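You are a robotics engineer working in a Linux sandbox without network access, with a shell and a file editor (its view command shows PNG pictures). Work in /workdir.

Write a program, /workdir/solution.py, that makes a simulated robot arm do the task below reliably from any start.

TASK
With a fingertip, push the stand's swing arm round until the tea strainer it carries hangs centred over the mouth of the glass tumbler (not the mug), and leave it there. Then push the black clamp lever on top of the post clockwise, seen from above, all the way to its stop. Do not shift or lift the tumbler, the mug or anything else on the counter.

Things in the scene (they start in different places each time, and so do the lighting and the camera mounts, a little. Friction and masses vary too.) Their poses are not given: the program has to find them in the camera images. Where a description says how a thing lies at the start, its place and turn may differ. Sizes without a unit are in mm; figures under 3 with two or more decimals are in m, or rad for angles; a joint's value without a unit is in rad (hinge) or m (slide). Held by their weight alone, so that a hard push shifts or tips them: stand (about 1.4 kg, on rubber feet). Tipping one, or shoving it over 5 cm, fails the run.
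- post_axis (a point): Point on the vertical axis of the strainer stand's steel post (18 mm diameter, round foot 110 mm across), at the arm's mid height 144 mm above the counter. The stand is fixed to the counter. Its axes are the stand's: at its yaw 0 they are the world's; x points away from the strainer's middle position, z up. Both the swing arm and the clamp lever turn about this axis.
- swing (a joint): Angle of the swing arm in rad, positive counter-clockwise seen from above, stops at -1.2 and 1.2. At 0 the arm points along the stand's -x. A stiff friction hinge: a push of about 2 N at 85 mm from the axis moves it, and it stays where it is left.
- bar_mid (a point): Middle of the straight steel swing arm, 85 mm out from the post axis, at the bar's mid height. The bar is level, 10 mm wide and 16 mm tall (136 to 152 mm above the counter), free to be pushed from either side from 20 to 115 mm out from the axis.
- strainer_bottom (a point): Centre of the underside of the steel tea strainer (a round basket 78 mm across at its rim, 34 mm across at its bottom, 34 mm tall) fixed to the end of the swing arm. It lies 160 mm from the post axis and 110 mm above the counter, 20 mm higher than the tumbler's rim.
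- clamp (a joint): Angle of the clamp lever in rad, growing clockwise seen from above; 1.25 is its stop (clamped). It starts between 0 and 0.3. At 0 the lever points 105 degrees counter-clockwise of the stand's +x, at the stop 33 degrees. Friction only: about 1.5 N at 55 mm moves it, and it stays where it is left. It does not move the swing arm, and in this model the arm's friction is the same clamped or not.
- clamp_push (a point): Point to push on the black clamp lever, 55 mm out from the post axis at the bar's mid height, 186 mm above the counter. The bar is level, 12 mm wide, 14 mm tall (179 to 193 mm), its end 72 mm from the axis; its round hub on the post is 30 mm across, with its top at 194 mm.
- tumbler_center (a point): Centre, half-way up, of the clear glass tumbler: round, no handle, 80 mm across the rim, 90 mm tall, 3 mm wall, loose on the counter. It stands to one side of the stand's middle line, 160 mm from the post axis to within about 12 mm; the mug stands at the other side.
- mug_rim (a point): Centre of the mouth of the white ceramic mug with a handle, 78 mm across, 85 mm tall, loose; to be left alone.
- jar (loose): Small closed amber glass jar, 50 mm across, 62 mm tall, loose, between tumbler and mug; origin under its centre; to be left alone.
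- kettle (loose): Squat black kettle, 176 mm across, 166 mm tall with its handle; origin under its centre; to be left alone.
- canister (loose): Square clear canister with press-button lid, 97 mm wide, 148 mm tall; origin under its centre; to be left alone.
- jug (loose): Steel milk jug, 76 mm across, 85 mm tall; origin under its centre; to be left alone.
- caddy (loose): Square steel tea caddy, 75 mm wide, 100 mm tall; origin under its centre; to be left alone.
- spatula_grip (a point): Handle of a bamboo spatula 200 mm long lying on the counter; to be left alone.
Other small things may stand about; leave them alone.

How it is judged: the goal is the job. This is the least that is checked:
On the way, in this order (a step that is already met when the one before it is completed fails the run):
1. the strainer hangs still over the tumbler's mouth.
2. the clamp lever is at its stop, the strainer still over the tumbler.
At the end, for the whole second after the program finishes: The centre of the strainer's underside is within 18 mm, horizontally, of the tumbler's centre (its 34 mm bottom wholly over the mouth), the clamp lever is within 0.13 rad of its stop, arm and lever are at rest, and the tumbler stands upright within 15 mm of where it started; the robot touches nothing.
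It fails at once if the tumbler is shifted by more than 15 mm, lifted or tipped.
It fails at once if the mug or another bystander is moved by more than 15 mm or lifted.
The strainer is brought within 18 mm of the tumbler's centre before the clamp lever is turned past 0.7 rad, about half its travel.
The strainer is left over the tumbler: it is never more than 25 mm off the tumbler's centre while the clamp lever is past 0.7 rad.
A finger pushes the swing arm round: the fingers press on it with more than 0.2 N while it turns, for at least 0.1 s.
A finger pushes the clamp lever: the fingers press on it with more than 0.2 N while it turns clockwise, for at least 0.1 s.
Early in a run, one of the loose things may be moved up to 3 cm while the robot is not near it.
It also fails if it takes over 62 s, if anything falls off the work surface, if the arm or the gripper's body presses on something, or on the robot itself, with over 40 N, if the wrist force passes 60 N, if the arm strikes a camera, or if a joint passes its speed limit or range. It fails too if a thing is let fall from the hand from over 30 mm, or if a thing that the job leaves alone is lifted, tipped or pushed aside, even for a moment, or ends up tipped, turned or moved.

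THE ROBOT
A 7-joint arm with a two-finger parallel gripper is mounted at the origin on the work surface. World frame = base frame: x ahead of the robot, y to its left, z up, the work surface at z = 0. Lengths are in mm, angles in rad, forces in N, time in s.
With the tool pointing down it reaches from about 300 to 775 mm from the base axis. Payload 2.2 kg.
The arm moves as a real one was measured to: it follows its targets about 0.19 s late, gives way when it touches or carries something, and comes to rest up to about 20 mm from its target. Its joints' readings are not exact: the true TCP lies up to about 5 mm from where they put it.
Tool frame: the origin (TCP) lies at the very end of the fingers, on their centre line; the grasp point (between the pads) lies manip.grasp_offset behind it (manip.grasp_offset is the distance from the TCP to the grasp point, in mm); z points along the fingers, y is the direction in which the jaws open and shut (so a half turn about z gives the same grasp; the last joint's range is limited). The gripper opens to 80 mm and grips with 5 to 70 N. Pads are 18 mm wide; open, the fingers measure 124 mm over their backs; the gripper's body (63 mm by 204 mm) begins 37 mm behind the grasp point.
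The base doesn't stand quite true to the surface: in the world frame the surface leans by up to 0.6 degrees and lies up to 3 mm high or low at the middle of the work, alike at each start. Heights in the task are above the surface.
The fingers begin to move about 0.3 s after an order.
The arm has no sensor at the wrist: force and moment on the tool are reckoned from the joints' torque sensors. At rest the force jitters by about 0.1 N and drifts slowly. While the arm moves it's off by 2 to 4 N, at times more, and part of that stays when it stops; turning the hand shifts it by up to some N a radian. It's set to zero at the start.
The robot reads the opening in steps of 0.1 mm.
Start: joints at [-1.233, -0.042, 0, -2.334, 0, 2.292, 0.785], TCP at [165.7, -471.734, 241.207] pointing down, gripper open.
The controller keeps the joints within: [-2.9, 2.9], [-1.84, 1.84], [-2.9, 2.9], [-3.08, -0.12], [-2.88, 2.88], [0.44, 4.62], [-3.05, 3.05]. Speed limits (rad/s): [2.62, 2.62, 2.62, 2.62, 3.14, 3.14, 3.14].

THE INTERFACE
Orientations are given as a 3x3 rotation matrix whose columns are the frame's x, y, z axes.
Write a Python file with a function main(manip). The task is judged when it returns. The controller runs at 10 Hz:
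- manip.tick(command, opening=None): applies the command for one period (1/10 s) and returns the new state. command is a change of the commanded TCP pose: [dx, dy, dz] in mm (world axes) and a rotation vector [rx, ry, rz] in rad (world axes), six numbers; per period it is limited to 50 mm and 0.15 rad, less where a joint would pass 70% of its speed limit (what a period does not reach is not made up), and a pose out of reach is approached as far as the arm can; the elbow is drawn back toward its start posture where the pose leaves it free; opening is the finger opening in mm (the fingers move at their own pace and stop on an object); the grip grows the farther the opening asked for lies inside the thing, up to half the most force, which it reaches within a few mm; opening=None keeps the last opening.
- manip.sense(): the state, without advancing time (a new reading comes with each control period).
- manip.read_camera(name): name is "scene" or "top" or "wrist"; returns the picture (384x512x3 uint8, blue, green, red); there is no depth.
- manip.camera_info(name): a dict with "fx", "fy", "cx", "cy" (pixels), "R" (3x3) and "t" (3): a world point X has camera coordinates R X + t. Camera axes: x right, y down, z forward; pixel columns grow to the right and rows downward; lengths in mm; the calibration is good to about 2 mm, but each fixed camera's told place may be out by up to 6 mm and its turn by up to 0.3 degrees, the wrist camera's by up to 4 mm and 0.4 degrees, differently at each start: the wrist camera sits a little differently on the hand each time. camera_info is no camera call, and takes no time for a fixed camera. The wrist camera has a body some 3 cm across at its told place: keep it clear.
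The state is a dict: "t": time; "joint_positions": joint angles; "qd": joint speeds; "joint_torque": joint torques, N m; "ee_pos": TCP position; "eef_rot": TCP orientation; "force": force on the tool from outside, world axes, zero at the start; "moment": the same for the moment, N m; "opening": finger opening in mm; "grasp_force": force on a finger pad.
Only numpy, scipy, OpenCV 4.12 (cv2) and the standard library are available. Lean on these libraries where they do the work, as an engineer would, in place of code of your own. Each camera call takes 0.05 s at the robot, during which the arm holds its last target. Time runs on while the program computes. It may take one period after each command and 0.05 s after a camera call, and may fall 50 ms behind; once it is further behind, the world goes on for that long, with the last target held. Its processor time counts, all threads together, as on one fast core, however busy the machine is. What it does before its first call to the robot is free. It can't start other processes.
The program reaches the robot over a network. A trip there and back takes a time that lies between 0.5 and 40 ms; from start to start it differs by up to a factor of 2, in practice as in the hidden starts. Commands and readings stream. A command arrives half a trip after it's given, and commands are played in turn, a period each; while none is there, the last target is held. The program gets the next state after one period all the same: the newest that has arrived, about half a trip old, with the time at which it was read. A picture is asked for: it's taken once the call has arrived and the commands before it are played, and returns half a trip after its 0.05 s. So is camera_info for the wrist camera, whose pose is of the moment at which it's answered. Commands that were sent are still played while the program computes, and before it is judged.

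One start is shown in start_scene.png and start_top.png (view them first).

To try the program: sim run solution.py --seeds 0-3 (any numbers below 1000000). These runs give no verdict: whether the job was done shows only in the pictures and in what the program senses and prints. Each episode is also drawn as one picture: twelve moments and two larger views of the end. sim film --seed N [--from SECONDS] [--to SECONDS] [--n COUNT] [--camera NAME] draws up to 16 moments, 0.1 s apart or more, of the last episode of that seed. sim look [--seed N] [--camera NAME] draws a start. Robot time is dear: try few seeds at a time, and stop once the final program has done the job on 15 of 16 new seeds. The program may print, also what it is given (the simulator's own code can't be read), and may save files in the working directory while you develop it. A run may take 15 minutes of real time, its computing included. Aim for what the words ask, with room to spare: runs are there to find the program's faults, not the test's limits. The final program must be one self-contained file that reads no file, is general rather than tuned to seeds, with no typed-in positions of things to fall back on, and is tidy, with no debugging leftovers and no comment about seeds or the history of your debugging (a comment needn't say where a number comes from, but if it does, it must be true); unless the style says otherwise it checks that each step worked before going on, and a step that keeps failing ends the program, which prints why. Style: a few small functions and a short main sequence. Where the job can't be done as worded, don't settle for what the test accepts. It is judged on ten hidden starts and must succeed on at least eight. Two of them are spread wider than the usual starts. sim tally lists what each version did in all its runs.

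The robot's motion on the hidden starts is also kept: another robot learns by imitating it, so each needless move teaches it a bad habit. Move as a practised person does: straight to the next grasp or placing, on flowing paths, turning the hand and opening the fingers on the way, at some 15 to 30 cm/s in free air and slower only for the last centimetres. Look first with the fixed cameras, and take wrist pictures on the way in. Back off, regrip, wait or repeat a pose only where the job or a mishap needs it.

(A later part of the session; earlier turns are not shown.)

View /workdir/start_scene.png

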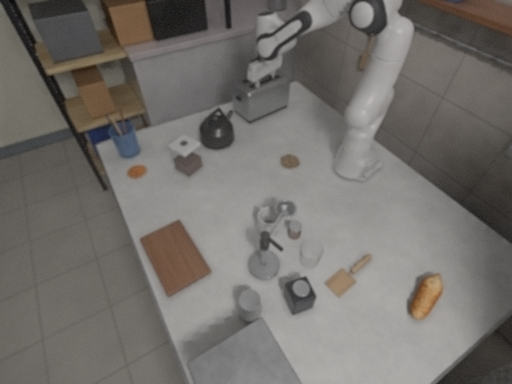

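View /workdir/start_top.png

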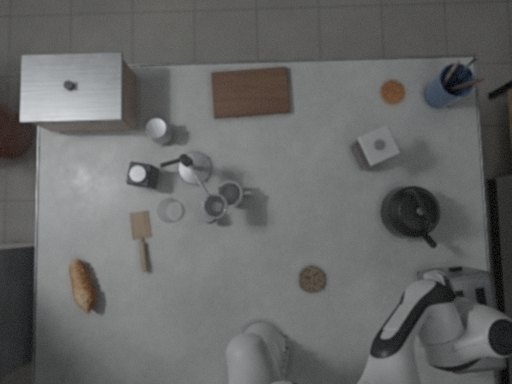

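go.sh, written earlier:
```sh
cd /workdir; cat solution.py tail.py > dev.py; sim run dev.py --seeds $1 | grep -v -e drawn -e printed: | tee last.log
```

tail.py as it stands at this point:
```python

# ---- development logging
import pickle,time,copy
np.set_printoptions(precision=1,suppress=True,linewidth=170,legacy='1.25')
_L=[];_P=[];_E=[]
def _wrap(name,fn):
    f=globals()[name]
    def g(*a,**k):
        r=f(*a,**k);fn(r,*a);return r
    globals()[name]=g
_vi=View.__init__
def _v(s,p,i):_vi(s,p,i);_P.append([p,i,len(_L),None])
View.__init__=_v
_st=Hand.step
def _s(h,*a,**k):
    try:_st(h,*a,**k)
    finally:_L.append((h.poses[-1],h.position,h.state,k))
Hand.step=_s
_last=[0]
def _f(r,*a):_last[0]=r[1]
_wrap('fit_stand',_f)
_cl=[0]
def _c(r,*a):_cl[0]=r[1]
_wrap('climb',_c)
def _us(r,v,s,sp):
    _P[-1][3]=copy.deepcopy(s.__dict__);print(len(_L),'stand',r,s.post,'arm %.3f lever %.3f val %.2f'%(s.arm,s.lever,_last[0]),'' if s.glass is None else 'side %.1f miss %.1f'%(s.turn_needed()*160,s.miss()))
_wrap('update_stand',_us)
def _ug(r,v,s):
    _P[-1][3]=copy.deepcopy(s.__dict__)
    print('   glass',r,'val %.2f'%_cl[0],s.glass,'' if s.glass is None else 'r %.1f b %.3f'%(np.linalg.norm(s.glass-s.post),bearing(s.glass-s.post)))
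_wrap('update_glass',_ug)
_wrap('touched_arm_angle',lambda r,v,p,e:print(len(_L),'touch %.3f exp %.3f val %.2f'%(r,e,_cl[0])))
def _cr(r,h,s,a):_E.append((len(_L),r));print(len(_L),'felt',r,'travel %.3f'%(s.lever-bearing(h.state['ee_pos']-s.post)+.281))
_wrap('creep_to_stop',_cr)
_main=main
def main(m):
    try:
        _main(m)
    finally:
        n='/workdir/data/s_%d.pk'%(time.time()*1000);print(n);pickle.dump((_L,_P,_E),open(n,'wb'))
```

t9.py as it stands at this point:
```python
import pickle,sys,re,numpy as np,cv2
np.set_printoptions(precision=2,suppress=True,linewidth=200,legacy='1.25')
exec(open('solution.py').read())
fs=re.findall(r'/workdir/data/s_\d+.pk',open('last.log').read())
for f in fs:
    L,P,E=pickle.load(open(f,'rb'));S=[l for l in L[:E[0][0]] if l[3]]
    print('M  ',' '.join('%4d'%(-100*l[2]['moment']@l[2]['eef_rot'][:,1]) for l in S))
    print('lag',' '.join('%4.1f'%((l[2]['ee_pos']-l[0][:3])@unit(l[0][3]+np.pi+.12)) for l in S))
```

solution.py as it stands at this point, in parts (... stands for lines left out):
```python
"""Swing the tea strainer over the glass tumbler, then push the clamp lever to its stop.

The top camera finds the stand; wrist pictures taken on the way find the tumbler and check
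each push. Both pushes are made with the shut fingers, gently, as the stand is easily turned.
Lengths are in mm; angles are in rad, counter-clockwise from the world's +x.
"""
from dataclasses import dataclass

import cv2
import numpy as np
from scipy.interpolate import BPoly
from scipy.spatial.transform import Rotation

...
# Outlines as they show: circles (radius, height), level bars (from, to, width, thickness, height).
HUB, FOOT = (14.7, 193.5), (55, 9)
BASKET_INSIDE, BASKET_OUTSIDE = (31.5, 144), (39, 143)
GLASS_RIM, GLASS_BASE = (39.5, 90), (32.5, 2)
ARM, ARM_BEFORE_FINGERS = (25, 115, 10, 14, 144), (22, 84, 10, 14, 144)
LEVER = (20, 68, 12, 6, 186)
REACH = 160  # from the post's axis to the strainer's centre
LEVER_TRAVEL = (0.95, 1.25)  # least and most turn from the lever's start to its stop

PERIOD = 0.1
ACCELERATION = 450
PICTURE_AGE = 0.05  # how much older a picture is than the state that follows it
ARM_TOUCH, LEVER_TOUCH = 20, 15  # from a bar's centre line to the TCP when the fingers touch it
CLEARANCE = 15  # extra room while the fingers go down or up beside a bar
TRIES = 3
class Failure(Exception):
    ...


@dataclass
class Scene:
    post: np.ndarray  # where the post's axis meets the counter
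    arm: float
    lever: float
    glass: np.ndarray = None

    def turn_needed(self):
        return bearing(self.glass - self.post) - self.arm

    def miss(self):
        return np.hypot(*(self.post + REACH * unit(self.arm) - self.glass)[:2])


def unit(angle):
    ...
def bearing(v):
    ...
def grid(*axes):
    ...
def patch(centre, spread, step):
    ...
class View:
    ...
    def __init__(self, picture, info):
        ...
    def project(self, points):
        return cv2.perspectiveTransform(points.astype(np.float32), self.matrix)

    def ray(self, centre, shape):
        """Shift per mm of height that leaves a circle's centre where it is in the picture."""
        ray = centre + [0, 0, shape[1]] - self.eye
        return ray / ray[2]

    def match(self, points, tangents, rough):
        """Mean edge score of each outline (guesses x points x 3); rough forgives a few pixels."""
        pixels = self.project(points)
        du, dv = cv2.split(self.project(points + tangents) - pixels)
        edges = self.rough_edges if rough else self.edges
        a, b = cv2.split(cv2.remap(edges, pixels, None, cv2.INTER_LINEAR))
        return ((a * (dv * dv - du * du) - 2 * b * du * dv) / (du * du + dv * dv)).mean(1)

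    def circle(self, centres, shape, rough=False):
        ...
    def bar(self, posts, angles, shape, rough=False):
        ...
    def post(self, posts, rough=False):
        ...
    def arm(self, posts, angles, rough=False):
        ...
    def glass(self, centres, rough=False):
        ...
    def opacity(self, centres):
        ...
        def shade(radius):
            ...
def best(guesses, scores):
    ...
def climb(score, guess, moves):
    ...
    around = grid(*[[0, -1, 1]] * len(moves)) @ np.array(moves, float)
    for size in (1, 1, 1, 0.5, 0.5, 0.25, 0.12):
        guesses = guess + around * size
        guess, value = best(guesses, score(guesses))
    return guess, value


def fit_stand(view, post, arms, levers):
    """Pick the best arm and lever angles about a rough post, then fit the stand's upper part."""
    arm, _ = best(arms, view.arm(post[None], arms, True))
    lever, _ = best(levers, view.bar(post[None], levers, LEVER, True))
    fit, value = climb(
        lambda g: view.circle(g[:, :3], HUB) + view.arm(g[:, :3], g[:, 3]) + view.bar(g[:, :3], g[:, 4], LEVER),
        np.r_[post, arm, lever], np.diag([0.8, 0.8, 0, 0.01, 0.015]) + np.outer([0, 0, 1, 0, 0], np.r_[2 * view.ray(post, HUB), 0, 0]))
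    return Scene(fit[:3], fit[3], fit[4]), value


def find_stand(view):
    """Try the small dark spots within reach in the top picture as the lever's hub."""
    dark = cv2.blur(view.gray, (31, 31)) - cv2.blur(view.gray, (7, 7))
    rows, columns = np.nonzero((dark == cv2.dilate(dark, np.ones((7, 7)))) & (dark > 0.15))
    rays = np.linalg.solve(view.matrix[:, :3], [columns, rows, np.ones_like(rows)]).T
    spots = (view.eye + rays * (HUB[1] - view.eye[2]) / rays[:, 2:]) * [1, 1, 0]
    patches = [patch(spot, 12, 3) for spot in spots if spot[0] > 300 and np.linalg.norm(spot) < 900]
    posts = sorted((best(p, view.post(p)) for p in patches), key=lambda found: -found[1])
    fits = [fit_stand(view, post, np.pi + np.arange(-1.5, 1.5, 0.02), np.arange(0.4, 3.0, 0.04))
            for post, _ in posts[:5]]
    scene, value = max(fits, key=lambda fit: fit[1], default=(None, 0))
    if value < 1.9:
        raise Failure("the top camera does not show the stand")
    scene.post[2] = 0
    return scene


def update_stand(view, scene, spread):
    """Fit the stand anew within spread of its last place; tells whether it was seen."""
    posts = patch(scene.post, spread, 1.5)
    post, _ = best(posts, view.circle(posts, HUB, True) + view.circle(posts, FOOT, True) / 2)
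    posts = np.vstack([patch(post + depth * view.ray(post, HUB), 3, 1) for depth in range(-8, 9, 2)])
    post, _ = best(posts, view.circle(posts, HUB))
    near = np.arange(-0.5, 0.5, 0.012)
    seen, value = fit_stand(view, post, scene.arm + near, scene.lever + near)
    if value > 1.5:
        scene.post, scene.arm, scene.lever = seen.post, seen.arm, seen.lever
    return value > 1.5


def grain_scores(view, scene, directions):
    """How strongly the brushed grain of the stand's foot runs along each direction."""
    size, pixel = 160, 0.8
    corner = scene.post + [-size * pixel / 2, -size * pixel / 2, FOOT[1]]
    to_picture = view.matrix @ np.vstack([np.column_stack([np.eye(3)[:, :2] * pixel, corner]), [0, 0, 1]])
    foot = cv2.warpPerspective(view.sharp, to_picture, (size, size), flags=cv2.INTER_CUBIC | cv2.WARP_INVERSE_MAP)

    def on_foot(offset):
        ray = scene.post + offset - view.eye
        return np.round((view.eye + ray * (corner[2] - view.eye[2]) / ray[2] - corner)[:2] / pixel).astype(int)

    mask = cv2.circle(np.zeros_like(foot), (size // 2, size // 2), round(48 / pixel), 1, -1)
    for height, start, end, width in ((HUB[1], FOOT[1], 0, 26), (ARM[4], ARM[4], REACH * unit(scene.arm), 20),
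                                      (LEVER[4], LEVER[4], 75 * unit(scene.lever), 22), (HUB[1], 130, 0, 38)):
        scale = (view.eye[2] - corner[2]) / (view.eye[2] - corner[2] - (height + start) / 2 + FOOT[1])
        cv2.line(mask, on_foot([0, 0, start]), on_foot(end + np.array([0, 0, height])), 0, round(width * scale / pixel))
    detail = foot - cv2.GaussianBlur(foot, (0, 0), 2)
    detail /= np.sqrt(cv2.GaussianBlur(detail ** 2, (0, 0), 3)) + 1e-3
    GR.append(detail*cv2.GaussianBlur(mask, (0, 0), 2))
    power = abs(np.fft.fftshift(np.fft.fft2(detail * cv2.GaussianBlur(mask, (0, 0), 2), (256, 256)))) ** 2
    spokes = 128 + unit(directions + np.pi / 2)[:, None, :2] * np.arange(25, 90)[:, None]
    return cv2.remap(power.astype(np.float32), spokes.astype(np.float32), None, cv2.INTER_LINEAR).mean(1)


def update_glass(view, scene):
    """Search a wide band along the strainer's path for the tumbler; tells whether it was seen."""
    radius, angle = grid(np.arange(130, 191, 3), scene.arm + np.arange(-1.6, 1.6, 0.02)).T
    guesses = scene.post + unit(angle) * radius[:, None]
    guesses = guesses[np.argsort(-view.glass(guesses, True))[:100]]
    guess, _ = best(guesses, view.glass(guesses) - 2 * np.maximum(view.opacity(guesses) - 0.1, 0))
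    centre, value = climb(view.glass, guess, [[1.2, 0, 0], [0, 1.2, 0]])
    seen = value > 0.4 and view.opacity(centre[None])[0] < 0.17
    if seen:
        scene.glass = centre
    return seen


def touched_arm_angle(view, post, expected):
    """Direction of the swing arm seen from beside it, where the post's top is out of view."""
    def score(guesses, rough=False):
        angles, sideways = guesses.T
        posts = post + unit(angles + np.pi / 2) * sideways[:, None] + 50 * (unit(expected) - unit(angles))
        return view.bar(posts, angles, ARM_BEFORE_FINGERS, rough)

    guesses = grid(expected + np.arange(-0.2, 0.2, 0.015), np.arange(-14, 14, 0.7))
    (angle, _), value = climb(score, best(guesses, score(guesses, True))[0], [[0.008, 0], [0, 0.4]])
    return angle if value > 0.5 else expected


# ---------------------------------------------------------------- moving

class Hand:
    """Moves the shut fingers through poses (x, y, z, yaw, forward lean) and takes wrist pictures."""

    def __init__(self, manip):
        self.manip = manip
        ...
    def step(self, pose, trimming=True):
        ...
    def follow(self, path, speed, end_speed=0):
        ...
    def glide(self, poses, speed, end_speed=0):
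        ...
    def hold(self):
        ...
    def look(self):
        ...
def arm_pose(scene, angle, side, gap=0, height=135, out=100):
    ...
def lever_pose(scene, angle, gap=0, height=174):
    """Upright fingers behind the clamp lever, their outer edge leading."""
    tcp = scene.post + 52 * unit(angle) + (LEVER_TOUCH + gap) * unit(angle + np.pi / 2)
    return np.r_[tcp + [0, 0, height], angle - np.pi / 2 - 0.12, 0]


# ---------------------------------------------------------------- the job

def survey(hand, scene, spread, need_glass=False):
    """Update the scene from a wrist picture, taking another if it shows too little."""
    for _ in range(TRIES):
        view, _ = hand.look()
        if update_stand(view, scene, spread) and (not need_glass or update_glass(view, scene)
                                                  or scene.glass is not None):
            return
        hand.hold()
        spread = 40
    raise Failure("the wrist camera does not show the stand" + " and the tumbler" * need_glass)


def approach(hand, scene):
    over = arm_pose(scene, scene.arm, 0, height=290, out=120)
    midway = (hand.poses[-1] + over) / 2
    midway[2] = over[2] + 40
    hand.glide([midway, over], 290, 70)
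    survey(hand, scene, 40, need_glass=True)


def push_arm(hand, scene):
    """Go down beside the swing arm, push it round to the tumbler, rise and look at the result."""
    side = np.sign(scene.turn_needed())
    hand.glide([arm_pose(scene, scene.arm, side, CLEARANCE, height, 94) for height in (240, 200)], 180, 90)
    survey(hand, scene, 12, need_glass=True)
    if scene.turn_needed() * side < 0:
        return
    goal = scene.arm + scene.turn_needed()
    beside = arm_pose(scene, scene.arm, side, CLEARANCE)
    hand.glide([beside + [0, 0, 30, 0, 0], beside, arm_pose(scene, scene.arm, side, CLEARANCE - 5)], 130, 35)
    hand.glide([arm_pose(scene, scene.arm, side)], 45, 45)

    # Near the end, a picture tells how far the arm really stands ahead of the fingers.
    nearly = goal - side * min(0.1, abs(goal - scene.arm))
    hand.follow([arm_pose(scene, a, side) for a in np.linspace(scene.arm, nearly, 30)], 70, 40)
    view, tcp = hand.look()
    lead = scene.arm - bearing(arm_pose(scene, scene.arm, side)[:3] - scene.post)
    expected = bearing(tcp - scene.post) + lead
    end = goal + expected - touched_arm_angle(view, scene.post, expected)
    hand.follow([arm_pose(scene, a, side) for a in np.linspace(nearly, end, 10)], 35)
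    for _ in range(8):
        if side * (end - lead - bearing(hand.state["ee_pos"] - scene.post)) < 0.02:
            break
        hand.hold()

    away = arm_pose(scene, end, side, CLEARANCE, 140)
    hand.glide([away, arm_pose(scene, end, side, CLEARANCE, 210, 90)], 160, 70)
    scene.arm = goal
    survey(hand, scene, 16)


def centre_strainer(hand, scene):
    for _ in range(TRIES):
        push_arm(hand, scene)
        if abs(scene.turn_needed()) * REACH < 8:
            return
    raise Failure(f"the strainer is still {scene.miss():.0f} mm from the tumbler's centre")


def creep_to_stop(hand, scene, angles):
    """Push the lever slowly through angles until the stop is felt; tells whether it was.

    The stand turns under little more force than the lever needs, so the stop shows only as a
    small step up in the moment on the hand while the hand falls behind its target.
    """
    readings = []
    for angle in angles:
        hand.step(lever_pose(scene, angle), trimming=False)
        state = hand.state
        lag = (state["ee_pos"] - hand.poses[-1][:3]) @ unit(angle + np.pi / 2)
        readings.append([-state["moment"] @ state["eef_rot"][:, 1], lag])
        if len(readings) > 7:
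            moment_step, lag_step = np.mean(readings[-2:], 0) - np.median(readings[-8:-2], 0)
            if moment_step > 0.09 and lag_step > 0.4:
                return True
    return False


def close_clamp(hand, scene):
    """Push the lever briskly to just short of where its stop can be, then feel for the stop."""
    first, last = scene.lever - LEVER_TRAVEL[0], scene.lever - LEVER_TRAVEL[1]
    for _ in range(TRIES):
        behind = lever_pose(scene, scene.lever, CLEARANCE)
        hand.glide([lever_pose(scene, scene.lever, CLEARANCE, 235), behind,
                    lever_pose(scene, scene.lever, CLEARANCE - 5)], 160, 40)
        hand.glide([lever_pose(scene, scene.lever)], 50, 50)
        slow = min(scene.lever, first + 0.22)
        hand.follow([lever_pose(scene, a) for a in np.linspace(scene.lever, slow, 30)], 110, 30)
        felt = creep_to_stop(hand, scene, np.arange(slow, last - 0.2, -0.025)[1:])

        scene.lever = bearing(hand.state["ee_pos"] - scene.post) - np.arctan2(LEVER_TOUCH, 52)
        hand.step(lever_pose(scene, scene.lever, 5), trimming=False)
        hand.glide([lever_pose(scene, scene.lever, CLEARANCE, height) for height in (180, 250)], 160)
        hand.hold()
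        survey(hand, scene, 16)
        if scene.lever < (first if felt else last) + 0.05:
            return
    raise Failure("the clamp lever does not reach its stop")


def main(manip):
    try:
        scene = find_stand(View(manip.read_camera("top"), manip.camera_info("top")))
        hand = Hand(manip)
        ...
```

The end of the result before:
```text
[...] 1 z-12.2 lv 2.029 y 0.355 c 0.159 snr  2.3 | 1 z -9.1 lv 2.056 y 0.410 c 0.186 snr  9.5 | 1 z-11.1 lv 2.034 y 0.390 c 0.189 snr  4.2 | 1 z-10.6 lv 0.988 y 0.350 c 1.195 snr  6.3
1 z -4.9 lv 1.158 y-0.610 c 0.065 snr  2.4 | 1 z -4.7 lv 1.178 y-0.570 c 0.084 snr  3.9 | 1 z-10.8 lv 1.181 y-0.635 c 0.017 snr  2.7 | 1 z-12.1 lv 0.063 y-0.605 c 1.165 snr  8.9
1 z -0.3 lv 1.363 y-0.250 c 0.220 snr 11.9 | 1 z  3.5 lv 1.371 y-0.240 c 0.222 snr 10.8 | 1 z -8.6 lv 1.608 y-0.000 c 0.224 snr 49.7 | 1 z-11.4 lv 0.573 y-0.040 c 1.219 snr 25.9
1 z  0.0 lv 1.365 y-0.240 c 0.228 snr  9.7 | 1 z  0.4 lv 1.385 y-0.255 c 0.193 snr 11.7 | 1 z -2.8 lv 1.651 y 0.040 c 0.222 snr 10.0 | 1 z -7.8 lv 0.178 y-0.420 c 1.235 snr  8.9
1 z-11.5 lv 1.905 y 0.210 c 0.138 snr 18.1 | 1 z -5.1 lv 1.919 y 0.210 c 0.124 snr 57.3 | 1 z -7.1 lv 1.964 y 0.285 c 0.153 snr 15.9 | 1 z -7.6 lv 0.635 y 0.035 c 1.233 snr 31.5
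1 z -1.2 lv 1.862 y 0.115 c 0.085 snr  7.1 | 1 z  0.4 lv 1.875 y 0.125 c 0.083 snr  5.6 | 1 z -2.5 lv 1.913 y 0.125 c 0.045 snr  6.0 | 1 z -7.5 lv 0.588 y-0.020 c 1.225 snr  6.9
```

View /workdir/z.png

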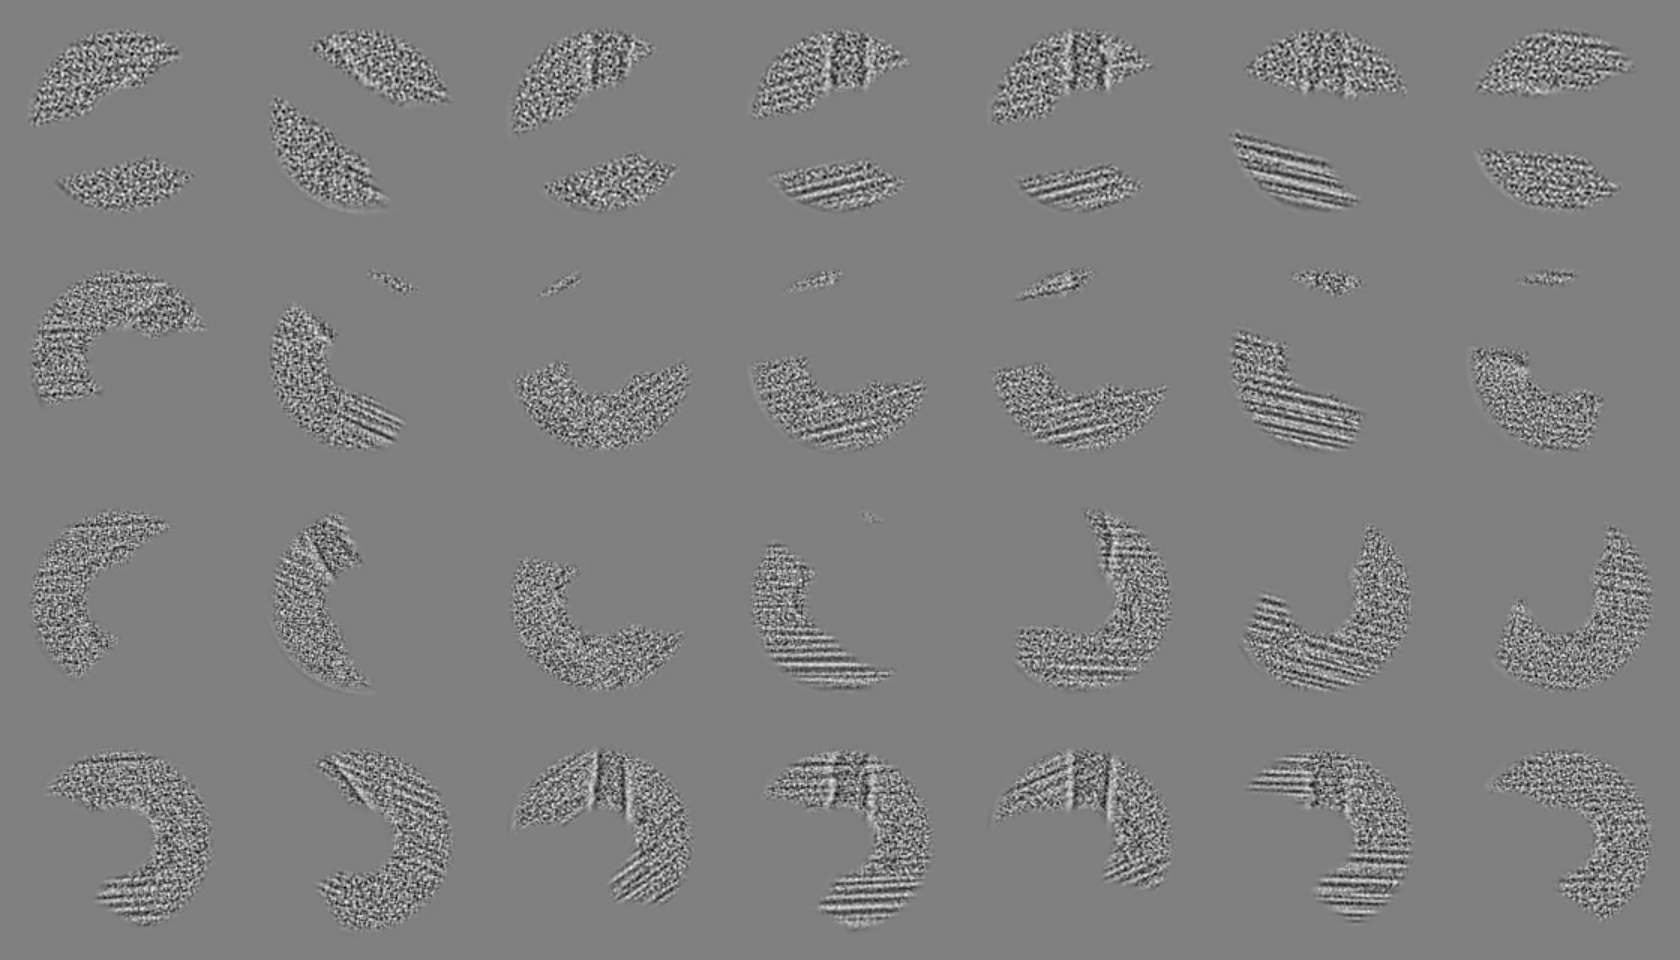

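```bash
cd /workdir; python3 - <<'E'
s=open('solution.py').read()
a=s.index("def fit_stand(");b=s.index("def find_stand(")
s=s[:a]+'''def fit_stand(view, post, arms, levers):
    """Pick the best arm and lever angles about a rough post, then fit the stand as a whole.

    The foot counts only roughly, since the post may lean a little.
    """
    def score(fits):
        posts, arm, lever = fits[:, :3], fits[:, 3], fits[:, 4]
        return (view.circle(posts, HUB) + view.circle(posts, FOOT, True) / 3
                + view.arm(posts, arm) + view.bar(posts, lever, LEVER))

    arm, _ = best(arms, view.arm(post[None], arms, True))
    lever, _ = best(levers, view.bar(post[None], levers, LEVER, True))
    moves = np.diag([0.8, 0.8, 0, 0.01, 0.015])
    moves[2, :3] = 1.5 * view.ray(post + [0, 0, HUB[1]])
    fit, value = climb(score, np.r_[post, arm, lever], moves)
    return Scene(fit[:3], fit[3], fit[4]), value


'''+s[b:]
a=s.index("    def ray(");b=s.index("    def match(")
s=s[:a]+'''    def ray(self, point):
        """Shift per mm of height that leaves a point where it is in the picture."""
        return (point - self.eye) / (point - self.eye)[2]

'''+s[b:]
a=s.index("def update_stand(");b=s.index("def update_glass(")
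s=s[:a]+'''def update_stand(view, scene, spread):
    """Fit the stand anew within spread of its last place; tells whether it was seen."""
    posts = patch(scene.post, spread, 1.5)
    post, _ = best(posts, view.post(posts, True))
    near = np.arange(-0.5, 0.5, 0.012)
    fits = []
    for depth in (-4, 0, 4):
        posts = patch(post + depth * view.ray(post + [0, 0, HUB[1]]), 3, 0.75)
        start, _ = best(posts, view.circle(posts, HUB))
        fits.append(fit_stand(view, start, scene.arm + near, scene.lever + near))
    seen, value = max(fits, key=lambda fit: fit[1])
    if value > 1.7:
        scene.post, scene.arm, scene.lever = seen.post, seen.arm, seen.lever
    return value > 1.7


def clamp_scores(view, scene):
    """Evidence for each of CLAMP_STARTS from the foot's brushed grain, which runs along the stand's x.

    A score is the grain's strength as a multiple of that in any direction, so 1 means none.
    """
    size, pixel = 160, 0.8
    corner = scene.post + [-size * pixel / 2, -size * pixel / 2, FOOT[1]]
    plane = np.vstack([np.column_stack([np.eye(3)[:, :2] * pixel, corner]), [0, 0, 1]])
    foot = cv2.warpPerspective(view.sharp, view.matrix @ plane, (size, size),
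                               flags=cv2.INTER_CUBIC | cv2.WARP_INVERSE_MAP)
    clear = cv2.circle(np.zeros_like(foot), (size // 2, size // 2), round(48 / pixel), 1, -1)
    for low, high, reach, width in ((FOOT[1], HUB[1], 0, 26), (130, HUB[1], 0, 38),
                                    (ARM[4], ARM[4], REACH * unit(scene.arm), 20),
                                    (LEVER[4], LEVER[4], 75 * unit(scene.lever), 22)):
        ends = scene.post + [0, 0, low], scene.post + reach + [0, 0, high]
        ends = [(end + view.ray(end) * (corner - end)[2] - corner)[:2] / pixel for end in ends]
        zoom = (view.eye - corner)[2] / (view.eye[2] - (low + high) / 2)
        cv2.line(clear, *np.round(ends).astype(int), 0, round(width * zoom / pixel))
    grain = foot - cv2.GaussianBlur(foot, (0, 0), 2)
    grain *= cv2.GaussianBlur(clear, (0, 0), 2) / (np.sqrt(cv2.GaussianBlur(grain ** 2, (0, 0), 3)) + 1e-3)
    power = np.float32(abs(np.fft.fftshift(np.fft.fft2(grain, (256, 256)))) ** 2)

    def strength(directions):
        spokes = 128 + unit(directions + np.pi / 2)[:, None, :2] * np.arange(25, 90)[:, None]
        return cv2.remap(power, np.float32(spokes), None, cv2.INTER_LINEAR).mean(1)

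    anywhere = np.median(strength(np.linspace(0, np.pi, 60))) + 1e-6
    return strength(scene.lever - LEVER_OPEN + CLAMP_STARTS) / anywhere


'''+s[b:]
s=s.replace("LEVER_TRAVEL = (0.95, 1.25)  # least and most turn from the lever's start to its stop\n","""LEVER_OPEN = np.radians(105)  # the lever's direction at clamp angle 0, from the stand's x
CLAMP_STARTS, CLAMP_STOP = np.linspace(0, 0.3, 61), 1.25
""")
s=s.replace("    glass: np.ndarray = None\n","    glass: np.ndarray = None\n    grain: list = field(default_factory=list)  # clamp_scores of each picture so far\n").replace("import dataclass","import dataclass, field")
a=s.index("def touched_arm_angle(");b=s.index("# ---------------------------------------------------------------- moving")
s=s[:a]+'''def turn_left(view, scene, expected):
    """The turn still needed, from a picture too close for the whole stand; None if it shows no arm.

    The bar is fitted as a free line, because the push may have shifted the stand.
    """
    def roots(fits):
        return scene.post + 50 * (unit(expected) - unit(fits[:, 0])) + fits[:, 1:] @ [unit(expected + np.pi / 2), [0, 0, 1]]

    def score(fits, rough=False):
        return view.bar(roots(fits), fits[:, 0], ARM_BEFORE_FINGERS, rough)

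    fits = grid(expected + np.arange(-0.25, 0.25, 0.012), np.arange(-14, 14, 0.5), [0])
    fits = fits[np.argsort(-score(fits, True))[:30]]
    fits = (fits[:, None] + grid([0], np.arange(-1, 1.1, 0.25), np.arange(-8, 9, 2))).reshape(-1, 3)
    fit, value = climb(score, best(fits, score(fits))[0], np.diag([0.006, 0.3, 1.5]))
    return bearing(scene.glass - roots(fit[None])[0]) - fit[0] if value > 0.5 else None


'''+s[b:]
a=s.index("def survey(");b=s.index("def approach(")
s=s[:a]+'''def survey(hand, scene, spread, find_glass=False):
    """Update the scene from a wrist picture, taking another if it shows too little."""
    for _ in range(TRIES):
        view, _ = hand.look()
        if update_stand(view, scene, spread):
            scene.grain.append(clamp_scores(view, scene))
            if find_glass:
                update_glass(view, scene)
            if scene.glass is not None:
                return
        hand.hold()
        spread = 40
    raise Failure("the wrist camera does not show the stand and the tumbler")


'''+s[b:]
s=s.replace("need_glass=True","find_glass=True")
s=s.replace('''    expected = bearing(tcp - scene.post) + lead
    end = goal + expected - touched_arm_angle(view, scene.post, expected)
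''','''    expected = bearing(tcp - scene.post) + lead
    left = turn_left(view, scene, expected)
    end = goal if left is None else expected + left
''')
a=s.index("def creep_to_stop(");b=s.index("def main(")
s=s[:a]+'''def creep_to_stop(hand, scene, angles):
    """Push the lever slowly through angles until the hand stalls; tells whether it did.

    The whole stand turns under little more force than the lever needs, so the stop is lost in
    the force readings. It shows as the hand dropping back from its target by about 1 mm.
    """
    lags = []
    for angle in angles:
        hand.step(lever_pose(scene, angle), trimming=False)
        lags.append((hand.state["ee_pos"] - hand.poses[-1][:3]) @ unit(angle + np.pi / 2))
        if len(lags) > 5 and lags[-1] - min(lags[-3:]) > 0.6:
            return True
    return False


def close_clamp(hand, scene):
    """Push the lever briskly to just short of its stop, feel for the stop, rise and look."""
    grain = np.mean(scene.grain, 0)
    start, doubt = (CLAMP_STARTS[grain.argmax()], 0) if grain.max() > 2 else (CLAMP_STARTS.mean(), 0.15)
    stop_from_arm = scene.lever - (CLAMP_STOP - start) - scene.arm
    for _ in range(TRIES):
        stop = scene.arm + stop_from_arm
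        hand.glide([lever_pose(scene, scene.lever, CLEARANCE, 235), lever_pose(scene, scene.lever, CLEARANCE),
                    lever_pose(scene, scene.lever, CLEARANCE - 5)], 160, 40)
        hand.glide([lever_pose(scene, scene.lever)], 50, 50)
        slow = min(scene.lever, stop + doubt + 0.17)
        hand.follow([lever_pose(scene, a) for a in np.linspace(scene.lever, slow, 30)], 110, 30)
        felt = creep_to_stop(hand, scene, np.arange(slow, stop - doubt - 0.17, -0.025)[1:])

        scene.lever = bearing(hand.state["ee_pos"] - scene.post) - np.arctan2(LEVER_TOUCH, 52)
        hand.step(lever_pose(scene, scene.lever, 5), trimming=False)
        hand.glide([lever_pose(scene, scene.lever, CLEARANCE, height) for height in (180, 250)], 160)
        hand.hold()
        survey(hand, scene, 16)
        if scene.lever - scene.arm < stop_from_arm + (doubt if felt else -doubt) + 0.07:
            return
    raise Failure("the clamp lever does not reach its stop")


'''+s[b:]
open('solution.py','w').write(s)
t=open('tail.py').read()
t=t.replace("_wrap('touched_arm_angle',lambda r,v,p,e:print(len(_L),'touch %.3f exp %.3f val %.2f'%(r,e,_cl[0])))","_wrap('turn_left',lambda r,v,s,e:print(len(_L),'touch corr',r if r is None else round(e+r-s.arm-s.turn_needed(),3),'exp %.3f val %.2f'%(e,_cl[0]),_cg[0]))")
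t=t.replace("def _c(r,*a):_cl[0]=r[1]","_cg=[0]\ndef _c(r,*a):_cl[0]=r[1];_cg[0]=np.round(r[0],3).tolist()")
t=t.replace("def _f(r,*a):_last[0]=r[1]","def _f(r,*a):_last[0]=max(_last[0],r[1]) if a[0] is _lv[0] else r[1];_lv[0]=a[0]").replace("_last=[0]","_last=[0];_lv=[0]")
t=t.replace("_main=main","""_cs=clamp_scores
def _g(r,v,s):
    q=copy.copy(s);o=''
    if _E:
        q.lever=s.lever+1.05;r=_cs(v,q);o='FINAL'
    print('   grain',o,'c %.3f snr %.1f'%(CLAMP_STARTS[r.argmax()]+1.05*bool(_E),r.max()))
_wrap('clamp_scores',_g)
_main=main""")
t=t.replace("'travel %.3f'%(s.lever-bearing(h.state['ee_pos']-s.post)+.281))","'past predicted %.3f'%(s.lever-bearing(h.state['ee_pos']-s.post)+.281-1.25+CLAMP_STARTS[np.mean(s.grain,0).argmax()]),'lags',np.array([(l[2]['ee_pos']-l[0][:3])@unit(l[0][3]+np.pi+.12) for l in _L if l[3]]))")
open('tail.py','w').write(t)
E
cat > t11.py <<'E'
import pickle,sys,re,glob,numpy as np,cv2,time
exec(open('solution.py').read())
np.set_printoptions(precision=1,suppress=True,linewidth=170,legacy='1.25')
def gr(p,i,s,sp=16):
    t=time.time();v=View(p,i);ok=update_stand(v,s,sp);g=clamp_scores(v,s);t=time.time()-t
    return '%d %s a%.3f lv %.3f c%6.3f snr%5.1f t%.2f'%(ok,s.post,s.arm,s.lever,CLAMP_STARTS[g.argmax()],g.max(),t)
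for f in sorted(glob.glob('data/h_*')):
    im,ci,I=pickle.load(open(f,'rb'));print(' | '.join(gr(i[1],i[2],find_stand(View(im,ci)),40) for i in I))
_c=climb
def climb(*a):
    r=_c(*a);print(np.round(r[0],3).tolist(),round(r[1],2),end=' ');return r
for f,e in zip(sorted(glob.glob('data/s_*')),(2.555,3.998,3.088,3.445)):
    L,P,E=pickle.load(open(f,'rb'));print(turn_left(View(*P[3][:2]),Scene(**P[2][3]),e))
E
OMP_NUM_THREADS=1 python3 t11.py
```

```text
1 [ 594.1 -142.7   -1.2] a2.742 lv 1.530 c 0.010 snr  8.9 t0.13 | 1 [ 591.1 -146.5   -1.4] a2.733 lv 1.522 c 0.015 snr 10.2 t0.13
1 [603.2 -44.5  -3.9] a3.086 lv 1.454 c 0.190 snr  4.6 t0.14 | 1 [600.2 -49.6  -3.8] a3.073 lv 1.446 c 0.185 snr  9.4 t0.11
1 [650.1 -43.7   0.2] a2.756 lv 1.624 c 0.000 snr  1.8 t0.14 | 1 [644.9 -50.    0.8] a2.746 lv 1.620 c 0.020 snr  4.2 t0.14
1 [653.   66.2  -1.4] a2.920 lv 1.717 c 0.180 snr  2.4 t0.12 | 1 [648.7  59.5  -0.6] a2.911 lv 1.710 c 0.195 snr  3.5 t0.12
1 [650.8 115.1  -2.6] a3.560 lv 2.054 c 0.300 snr  2.8 t0.14 | 1 [648.  108.9  -2.9] a3.547 lv 2.041 c 0.300 snr  2.7 t0.14
1 [ 642.6 -102.3   -6. ] a3.447 lv 1.897 c 0.180 snr 16.9 t0.12 | 1 [ 639.6 -106.6   -6.2] a3.434 lv 1.884 c 0.185 snr 16.3 t0.13
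1 [607.2  34.3  -3.8] a3.060 lv 1.657 c 0.105 snr 17.0 t0.13 | 1 [604.4  28.3  -3.9] a3.049 lv 1.651 c 0.105 snr 24.3 t0.13
1 [611.  -22.9  -6.2] a3.605 lv 2.130 c 0.025 snr  2.4 t0.14 | 1 [608.5 -27.7  -6.1] a3.591 lv 2.116 c 0.000 snr  3.5 t0.14
1 [ 699.7 -184.2   -0.9] a2.787 lv 1.444 c 0.095 snr  7.5 t0.09 | 1 [ 695.6 -188.1   -1.6] a2.779 lv 1.443 c 0.095 snr  8.1 t0.14
1 [689.7 -50.1  -2.3] a3.421 lv 1.573 c 0.260 snr 12.1 t0.10 | 1 [685.9 -55.1  -1.8] a3.409 lv 1.561 c 0.270 snr 12.8 t0.13
1 [574.5 159.3   0.6] a3.183 lv 1.886 c 0.230 snr 10.2 t0.13 | 1 [572.1 151.9   1.3] a3.171 lv 1.878 c 0.235 snr 15.7 t0.13
1 [603.9 -54.8  -4.8] a2.957 lv 1.217 c 0.285 snr  2.7 t0.09 | 1 [600.  -60.3  -4.3] a2.946 lv 1.208 c 0.265 snr  2.2 t0.09
[2.564, -1.961, -6.625] 0.95 -0.19618778920584612
[4.146, 2.35, -1.25] 1.01 0.0889478157928485
[3.173, 4.675, -7.875] 0.99 0.09055157052749152
[3.557, -0.289, -6.625] 0.91 0.14126761537929333
```

```bash
cd /workdir; bash go.sh 3-8
```

```text
seed 3: ran (11.99 s, 0.42 s of it while the program computed)
  peaks (forces smoothed over 0.04 s; joint_speed as a share of its limit): {'wrist_N': 6.92, 'joint_speed': 0.7}
    23 stand True [585.4 -80.4  -0.8] arm 3.000 lever 1.371 val 3.39 
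       grain  c 0.235 snr 8.6
       glass True val 0.78 [ 443.1 -164.1   -0.8] r 165.1 b 3.674
    30 stand True [586.7 -80.8  -3.3] arm 2.998 lever 1.380 val 2.48 side 107.1 miss 107.2
       grain  c 0.215 snr 8.4
       glass True val 0.60 [ 442.5 -164.    -3.3] r 166.5 b 3.665
    50 touch corr -0.108 exp 3.471 val 0.81 [3.649, -3.039, -1.625]
    59 stand True [578.2 -72.7  -6.8] arm 3.721 lever 1.725 val 2.51 side 2.1 miss 4.1
       grain  c 0.205 snr 52.7
    88 felt True past predicted -0.016 lags [1.7 1.4 1.4 1.3 1.3 1.3 1.5 2.3]
    98 stand True [573.2 -75.8  -7.9] arm 3.698 lever 0.663 val 2.61 side 5.9 miss 6.3
       grain FINAL c 1.225 snr 25.4
    clamped, with the strainer 6 mm from the tumbler's centre
    /workdir/data/s_1799220342521.pk
seed 4: ran (12.39 s, 0.36 s of it while the program computed)
  peaks (forces smoothed over 0.04 s; joint_speed as a share of its limit): {'wrist_N': 5.87, 'joint_speed': 0.65}
    24 stand True [615.5 -99.3  -5.4] arm 2.807 lever 1.164 val 3.41 
       grain  c 0.065 snr 2.4
       glass True val 0.67 [ 460.1 -119.2   -5.4] r 156.6 b 3.269
    32 stand True [616.6 -98.7  -7.5] arm 2.802 lever 1.181 val 2.77 side 75.2 miss 74.0
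       grain  c 0.080 snr 4.4
       glass True val 0.53 [ 460.6 -118.1   -7.5] r 157.2 b 3.266
    49 touch corr -0.112 exp 3.106 val 1.00 [3.227, 4.611, -0.375]
    57 stand True [616.6 -97.9  -7.4] arm 3.316 lever 1.194 val 2.13 side -7.2 miss 7.7
       grain  c 0.045 snr 3.4
    93 felt True past predicted 0.047 lags [4.  3.1 2.9 3.  3.1 3.3 3.5 3.6 3.7 3.8 4.1 5.3]
    103 stand True [ 609.9 -101.9   -9.8] arm 3.310 lever 0.004 val 2.55 side -9.6 miss 13.5
       grain FINAL c 1.235 snr 7.4
    clamped, with the strainer 14 mm from the tumbler's centre
    /workdir/data/s_1799220343252.pk
seed 5: ran (11.81 s, 0.42 s of it while the program computed)
  peaks (forces smoothed over 0.04 s; joint_speed as a share of its limit): {'wrist_N': 5.05, 'joint_speed': 0.72}
    24 stand True [598.3  22.4  -4.3] arm 3.714 lever 2.037 val 3.28 
       grain  c 0.200 snr 2.8
       glass True val 0.61 [ 524.2 -119.    -4.3] r 159.7 b 4.230
    31 stand True [599.4  24.5  -6.8] arm 3.724 lever 2.044 val 2.86 side 81.0 miss 80.6
       grain  c 0.210 snr 7.4
       glass True val 0.42 [ 524.  -116.6   -6.8] r 160.0 b 4.222
    48 touch corr -0.102 exp 4.024 val 0.96 [4.133, 4.389, -3.625]
    56 stand True [597.   26.8  -7.1] arm 4.288 lever 2.037 val 1.82 side -7.4 miss 7.5
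       grain  c 0.200 snr 3.6
    86 felt True past predicted -0.021 lags [1.4 0.6 0.5 0.5 0.5 0.6 1.1]
    96 stand True [593.9  18.3 -11.4] arm 4.263 lever 0.989 val 2.54 side -4.6 miss 9.2
       grain FINAL c 1.285 snr 6.3
    clamped, with the strainer 9 mm from the tumbler's centre
    /workdir/data/s_1799220342198.pk
seed 6: ran (12.75 s, 0.45 s of it while the program computed)
  peaks (forces smoothed over 0.04 s; joint_speed as a share of its limit): {'wrist_N': 2.92, 'joint_speed': 0.63}
    25 stand True [625.6 -52.7   1.2] arm 2.907 lever 1.498 val 3.72 
       grain  c 0.260 snr 3.4
       glass True val 0.81 [515.6  58.9   1.2] r 156.7 b 2.349
    32 stand True [624.8 -50.6  -1.4] arm 2.908 lever 1.505 val 3.24 side -88.5 miss 86.1
       grain  c 0.290 snr 4.1
       glass True val 0.69 [513.7  61.6  -1.4] r 158.0 b 2.351
    50 touch corr 0.021 exp 2.530 val 0.93 [2.528, -3.225, -2.375]
    62 stand True [625.4 -49.8  -1.6] arm 2.372 lever 1.511 val 2.36 side -2.3 miss 3.2
       grain  c 0.265 snr 5.4
    95 felt True past predicted 0.041 lags [3.6 2.2 1.7 1.8 2.  2.3 2.4 2.5 2.7 3.  4. ]
    105 stand True [620.7 -56.   -5.4] arm 2.348 lever 0.526 val 3.21 side -6.3 miss 6.3
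       grain FINAL c 1.220 snr 7.4
    clamped, with the strainer 6 mm from the tumbler's centre
    /workdir/data/s_1799220343276.pk
seed 7: ran (15.98 s, 0.48 s of it while the program computed)
  peaks (forces smoothed over 0.04 s; joint_speed as a share of its limit): {'wrist_N': 3.69, 'joint_speed': 0.63}
    26 stand True [654.3  30.1  -1.6] arm 3.470 lever 1.675 val 3.08 
       grain  c 0.215 snr 5.6
       glass True val 0.73 [526.8 126.9  -1.6] r 160.1 b 2.493
    33 stand True [654.3  33.8  -4.4] arm 3.480 lever 1.687 val 2.68 side -155.0 miss 148.0
       grain  c 0.175 snr 4.2
       glass True val 0.56 [525.4 130.2  -4.4] r 161.0 b 2.500
    59 touch corr 0.034 exp 2.672 val 1.05 [2.67, -5.214, -2.0]
    72 stand True [656.8  34.5  -1.6] arm 2.495 lever 1.663 val 2.21 side 2.7 miss 3.8
       grain  c 0.200 snr 18.1
    100 felt True past predicted -0.082 lags [2.4 2.1 2.7 3.5 4.2 4.4]
    110 stand True [652.2  27.3  -7.3] arm 2.475 lever 0.701 val 3.34 side -2.3 miss 4.0
       grain FINAL c 1.130 snr 20.8
    127 felt True past predicted -1.054 lags [ 2.4  2.1  2.7  3.5  4.2  4.4 -5.5  7.9  5.9  5.2  5.5  6.   6.3]
    137 stand True [652.8  28.1  -6.8] arm 2.477 lever 0.604 val 3.20 side -1.8 miss 3.8
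       grain FINAL c 1.230 snr 17.6
    clamped, with the strainer 4 mm from the tumbler's centre
    /workdir/data/s_1799220365045.pk
seed 8: ran (15.5 s, 0.44 s of it while the program computed)
  peaks (forces smoothed over 0.04 s; joint_speed as a share of its limit): {'wrist_N': 3.58, 'joint_speed': 0.64}
    26 stand True [584.1 110.   -2.2] arm 3.588 lever 2.023 val 3.36 
       grain  c 0.200 snr 10.0
       glass True val 0.61 [439.4 153.5  -2.2] r 151.1 b 2.850
    33 stand True [583.  113.2  -3.7] arm 3.596 lever 2.034 val 2.91 side -116.5 miss 110.6
       grain  c 0.205 snr 2.8
       glass True val 0.66 [436.3 158.3  -3.7] r 153.5 b 2.843
    55 touch corr 0.05 exp 2.985 val 0.88 [2.982, -7.361, -4.18]
    68 stand True [583.7 116.3  -2.2] arm 2.895 lever 2.029 val 2.40 side -5.0 miss 8.3
       grain  c 0.205 snr 11.3
    96 felt True past predicted -0.063 lags [2.  1.3 1.5 2.  2.6 2.9]
    106 stand True [581.8 108.5  -8.1] arm 2.880 lever 1.059 val 3.21 side -10.8 miss 12.2
       grain FINAL c 1.145 snr 13.0
    122 felt True past predicted -1.068 lags [ 2.   1.3  1.5  2.   2.6  2.9 -5.7 13.6 10.1  7.   5.9  6.4  6.9]
    132 stand True [582.6 109.7  -7.1] arm 2.885 lever 0.984 val 3.05 side -10.2 miss 11.5
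       grain FINAL c 1.220 snr 13.4
    clamped, with the strainer 12 mm from the tumbler's centre
    /workdir/data/s_1799220367883.pk
6 run
```

```bash
cd /workdir; cat > t9.py <<'E'
import pickle,sys,re,numpy as np,cv2
np.set_printoptions(precision=0,suppress=True,linewidth=200,legacy='1.25')
exec(open('solution.py').read())
fs=re.findall(r'/workdir/data/s_\d+.pk',open('last.log').read())
for i in map(int,sys.argv[1].split(',')):
    L,P,E=pickle.load(open(fs[i],'rb'));n=E[0][0];print()
    for k in range(n-16,n+2):
        l=L[k];s=l[2];p=L[k-1][2];e=s['eef_rot'].T@(s['ee_pos']-l[0][:3])
        print(k,bool(l[3]),'dq',(s['joint_positions']-p['joint_positions'])/(s['t']-p['t'])*1000,'M',s['eef_rot'].T@s['moment']*100,'F',s['eef_rot'].T@s['force']*10,'lag %.1f rad %.1f'%(-e[0],e[1]))
E
python3 t9.py 1,3,4,5
```

```text

77 False dq [ 167.  109. -217.  203.  117.  -86.  802.] M [ 19. -61.  18.] F [-35. -14.   4.] lag 9.7 rad 4.9
78 False dq [ 152.  106. -207.  198.  116.  -84.  799.] M [ 14. -51.  15.] F [-32.  -7.  11.] lag 9.6 rad 4.4
79 False dq [ 140.  104. -200.  187.  115.  -82.  796.] M [ -0. -33.   8.] F [-17.  -1.   4.] lag 8.8 rad 3.8
80 False dq [ 120.   96. -181.  171.  107.  -74.  741.] M [ -4. -37.   9.] F [-21.   1.   5.] lag 6.3 rad 2.6
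81 True dq [  83.   82. -137.  141.   80.  -54.  551.] M [-12. -20.  -0.] F [-10.   8.   4.] lag 4.0 rad 1.1
82 True dq [ 49.  61. -84.  99.  57. -34. 358.] M [-14. -30.   2.] F [-14.   7.  -6.] lag 3.1 rad 0.0
83 True dq [ 32.  40. -58.  67.  43. -25. 266.] M [-12. -36.   5.] F [-19.   5.  -1.] lag 2.9 rad -0.6
84 True dq [ 28.  29. -50.  48.  36. -20. 233.] M [ -9. -50.   7.] F [-26.   2.  -7.] lag 3.0 rad -0.9
85 True dq [ 27.  22. -48.  39.  32. -17. 223.] M [-11. -62.  10.] F [-32.   2. -14.] lag 3.2 rad -1.1
86 True dq [ 25.  21. -46.  35.  31. -16. 218.] M [-14. -56.   6.] F [-29.   6.  -8.] lag 3.3 rad -1.1
87 True dq [ 22.  22. -44.  35.  29. -14. 217.] M [-21. -62.   6.] F [-33.  11. -11.] lag 3.5 rad -1.2
88 True dq [ 20.  19. -42.  34.  26. -16. 216.] M [-17. -65.   8.] F [-33.   7. -16.] lag 3.6 rad -1.3
89 True dq [ 17.  19. -40.  32.  28. -16. 216.] M [ -2. -54.   9.] F [-28.  -1. -12.] lag 3.8 rad -1.3
90 True dq [ 15.  18. -39.  30.  25. -15. 217.] M [ -2. -53.  10.] F [-30.  -0.  -4.] lag 3.8 rad -1.3
91 True dq [ 14.  17. -34.  28.  28. -16. 216.] M [  6. -73.  14.] F [-39.  -6.  -6.] lag 4.1 rad -1.3
92 True dq [ 17.  14. -24.  25.  31. -18. 221.] M [ -7. -79.  10.] F [-43.   1.  -9.] lag 5.4 rad -1.1
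93 True dq [ 21.  14. -29.  24.  22. -13. 224.] M [ -8. -79.  14.] F [-43.   3.  -2.] lag -4.0 rad -3.8
94 False dq [14.  6. -3.  8. -0. -1.  2.] M [  8. -29.  11.] F [-16.  -4.  -2.] lag -7.6 rad -4.5

79 False dq [ 134.  118. -144.  202.   66.  -91.  853.] M [ -43. -104.   43.] F [-61.  22.   5.] lag 11.6 rad 3.8
80 False dq [ 121.  131. -141.  213.   71.  -89.  853.] M [-64. -89.  14.] F [-50.  34.  -1.] lag 11.6 rad 3.8
81 False dq [ 104.  136. -135.  219.   75.  -93.  848.] M [-28. -90.  41.] F [-52.  14.   6.] lag 11.5 rad 3.9
82 False dq [  92.  135. -131.  220.   77.  -94.  840.] M [-35. -71.  20.] F [-39.  21.   7.] lag 9.9 rad 3.6
83 False dq [  71.  129. -116.  209.   67.  -90.  763.] M [-37. -43.   0.] F [-32.  36.  18.] lag 6.2 rad 2.7
84 True dq [ 36. 104. -74. 169.  40. -70. 534.] M [-55. -26. -24.] F [-13.  37.   4.] lag 3.5 rad 1.8
85 True dq [  2.  69. -27. 119.  25. -47. 332.] M [-49.  -9. -40.] F [-6. 40. 12.] lag 2.1 rad 0.9
86 True dq [  0.  48. -15.  85.  16. -36. 271.] M [-46.  -5. -40.] F [-5. 38. 12.] lag 1.7 rad 0.3
87 True dq [  0.  36. -10.  65.  10. -27. 250.] M [-42. -11. -31.] F [-5. 30.  5.] lag 1.8 rad -0.1
88 True dq [ -0.  32. -10.  54.   7. -24. 243.] M [-51. -20. -28.] F [-9. 34.  3.] lag 2.0 rad -0.3
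89 True dq [ -0.  30. -12.  50.   7. -24. 238.] M [-45. -18. -27.] F [-9. 33.  6.] lag 2.3 rad -0.4
90 True dq [  0.  30. -14.  48.   7. -22. 236.] M [-45. -26. -15.] F [-17.  33.   8.] lag 2.4 rad -0.3
91 True dq [  0.  29. -13.  49.   7. -21. 235.] M [-34. -38.   5.] F [-26.  27.   9.] lag 2.6 rad -0.4
92 True dq [  0.  30. -13.  49.   6. -22. 235.] M [-41. -63.  22.] F [-37.  26.   1.] lag 2.8 rad -0.5
93 True dq [  0.  29. -13.  49.   7. -20. 235.] M [-52. -61.  11.] F [-30.  26.  -6.] lag 3.0 rad -0.7
94 True dq [ -0.  23.  -5.  44.  17. -37. 232.] M [-63. -80.  -0.] F [-41.  35.  -7.] lag 4.0 rad -0.6
95 True dq [  0.  16.  -0.  33.  10. -35. 238.] M [-70. -73. -11.] F [-36.  41.  -5.] lag -4.1 rad -2.8
96 False dq [ 3.  6.  3.  9.  1. -6. 53.] M [-54. -33. -12.] F [-13.  30.  -8.] lag -7.9 rad -3.7

84 False dq [ -18.   88.    5.  179.   41. -115.   82.] M [ 19. -69. -28.] F [-46. -16.  18.] lag 8.3 rad 2.2
85 False dq [  -3.   79.   -1.  172.   43. -105.  521.] M [ -4. -77. -21.] F [-50.  -1.  24.] lag 9.6 rad 2.7
86 False dq [   0.   92.   -1.  189.   36. -105.  766.] M [ -8. -78. -17.] F [-51.   3.  19.] lag 10.5 rad 2.9
87 False dq [   5.  113.  -18.  209.   51. -104.  836.] M [ 10. -76. -22.] F [-56.  -4.   4.] lag 11.0 rad 3.2
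88 False dq [  38.  133.  -61.  225.   66. -103.  852.] M [ 20. -72. -26.] F [-54. -14.   3.] lag 11.1 rad 3.5
89 False dq [  60.  145.  -92.  235.   67. -104.  860.] M [-10. -63. -12.] F [-48.  12.  -3.] lag 10.9 rad 3.8
90 False dq [  59.  147.  -98.  239.   68. -109.  860.] M [-20. -58.  -8.] F [-42.  18.   2.] lag 10.8 rad 4.0
91 False dq [  46.  147.  -95.  240.   68. -110.  855.] M [-21. -49.  -6.] F [-35.  17.   1.] lag 10.5 rad 4.2
92 False dq [  35.  144.  -89.  237.   69. -110.  848.] M [ -4. -48. -11.] F [-36.   4.  -3.] lag 8.5 rad 3.8
93 False dq [ 15. 132. -67. 220.  49. -99. 737.] M [-22. -58.  -9.] F [-40.  15.  -1.] lag 4.5 rad 2.6
94 True dq [  1.  98. -35. 168.  15. -68. 468.] M [-34. -53.  -4.] F [-32.  20.  13.] lag 2.4 rad 1.3
95 True dq [ -1.  61.  -9. 110.   1. -42. 308.] M [-28. -50.  -6.] F [-31.  18.  10.] lag 2.1 rad 0.0
96 True dq [ -0.  42.  -0.  82.   0. -34. 275.] M [-32. -50.  -4.] F [-29.  21.  12.] lag 2.7 rad -1.0
97 True dq [  0.  34.   0.  64.  -1. -28. 260.] M [-24. -53.  -6.] F [-33.  16.  10.] lag 3.6 rad -1.7
98 True dq [ -4.  30.  -1.  56.   1. -25. 252.] M [-26. -50.  -4.] F [-30.  15.   9.] lag 4.3 rad -2.1
99 True dq [-14.  32.   0.  53.  -0. -24. 244.] M [-23. -46.  -4.] F [-28.  15.   7.] lag 4.5 rad -2.1
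100 True dq [-18.  33.   0.  55.   1. -20. 236.] M [-18. -46.  -1.] F [-28.  15.   3.] lag -5.0 rad -4.4
101 False dq [-10.  12.  14.  15.  -1.  -2.  35.] M [ -5. -17.  -5.] F [-12.   7.  -2.] lag -8.8 rad -5.4

80 False dq [-28. 104.  33. 147.  70.  -8.  54.] M [ 30. -33.  19.] F [ 29. -15.  -1.] lag 8.6 rad 0.9
81 False dq [ -0.  81.   2. 131.  44. -43. 490.] M [ 21. -28.  32.] F [ 30. -29.  12.] lag 9.7 rad 2.0
82 False dq [  0.  85.   4. 150.  13. -65. 774.] M [ 21. -32.  26.] F [ 38. -13.   9.] lag 10.5 rad 3.2
83 False dq [  5. 100.   1. 170.  19. -73. 864.] M [ 11. -29.  23.] F [37. -6. 15.] lag 10.8 rad 3.8
84 False dq [  9. 118.  -0. 184.  23. -74. 896.] M [  2. -28.  16.] F [24.  1. 14.] lag 11.0 rad 3.9
85 False dq [  8. 127.  -8. 196.  26. -75. 900.] M [ -3. -27.  23.] F [ 15. -15.  14.] lag 10.9 rad 4.0
86 False dq [ 32. 131. -41. 203.  41. -81. 885.] M [ -4. -28.  23.] F [ 13. -14.  14.] lag 10.8 rad 4.0
87 False dq [ 46. 134. -63. 206.  44. -84. 880.] M [ -8. -26.  12.] F [-14. -16.  15.] lag 10.6 rad 4.0
88 False dq [ 44. 133. -69. 205.  48. -86. 872.] M [-15. -19.  24.] F [ -2. -22.  24.] lag 8.5 rad 3.5
89 False dq [ 27. 124. -56. 193.  33. -80. 754.] M [-18. -24.  14.] F [-4. -3.  9.] lag 4.2 rad 2.3
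90 True dq [  1.  93. -26. 145.  10. -56. 465.] M [-15. -26.  15.] F [ 6. -1. -3.] lag 2.0 rad 1.5
91 True dq [ -0.  53.  -9.  93.   4. -36. 280.] M [-15. -22.  15.] F [ 3. -5.  2.] lag 1.3 rad 0.6
92 True dq [  0.  33.  -0.  66.   0. -33. 264.] M [-17. -20.  11.] F [-3. -2.  9.] lag 1.6 rad -0.1
93 True dq [ -0.  27.   0.  53.  -0. -24. 255.] M [-15. -22.   4.] F [-13.   2.   4.] lag 2.1 rad -0.7
94 True dq [ -1.  27.   0.  49.   0. -21. 252.] M [-14. -26.   2.] F [-10.   5.  -0.] lag 2.6 rad -1.1
95 True dq [ -5.  28.  -1.  47.  -0. -21. 248.] M [-15. -24.   3.] F [-6.  7.  3.] lag 3.0 rad -1.3
96 True dq [-13.  30.   0.  48.   0. -20. 242.] M [-12. -23.   2.] F [-8.  7.  4.] lag -5.3 rad -3.1
97 False dq [-5. 14.  4. 19. -1. -3. 69.] M [-3. -7.  5.] F [ 4.  2. -1.] lag -9.6 rad -4.0
```

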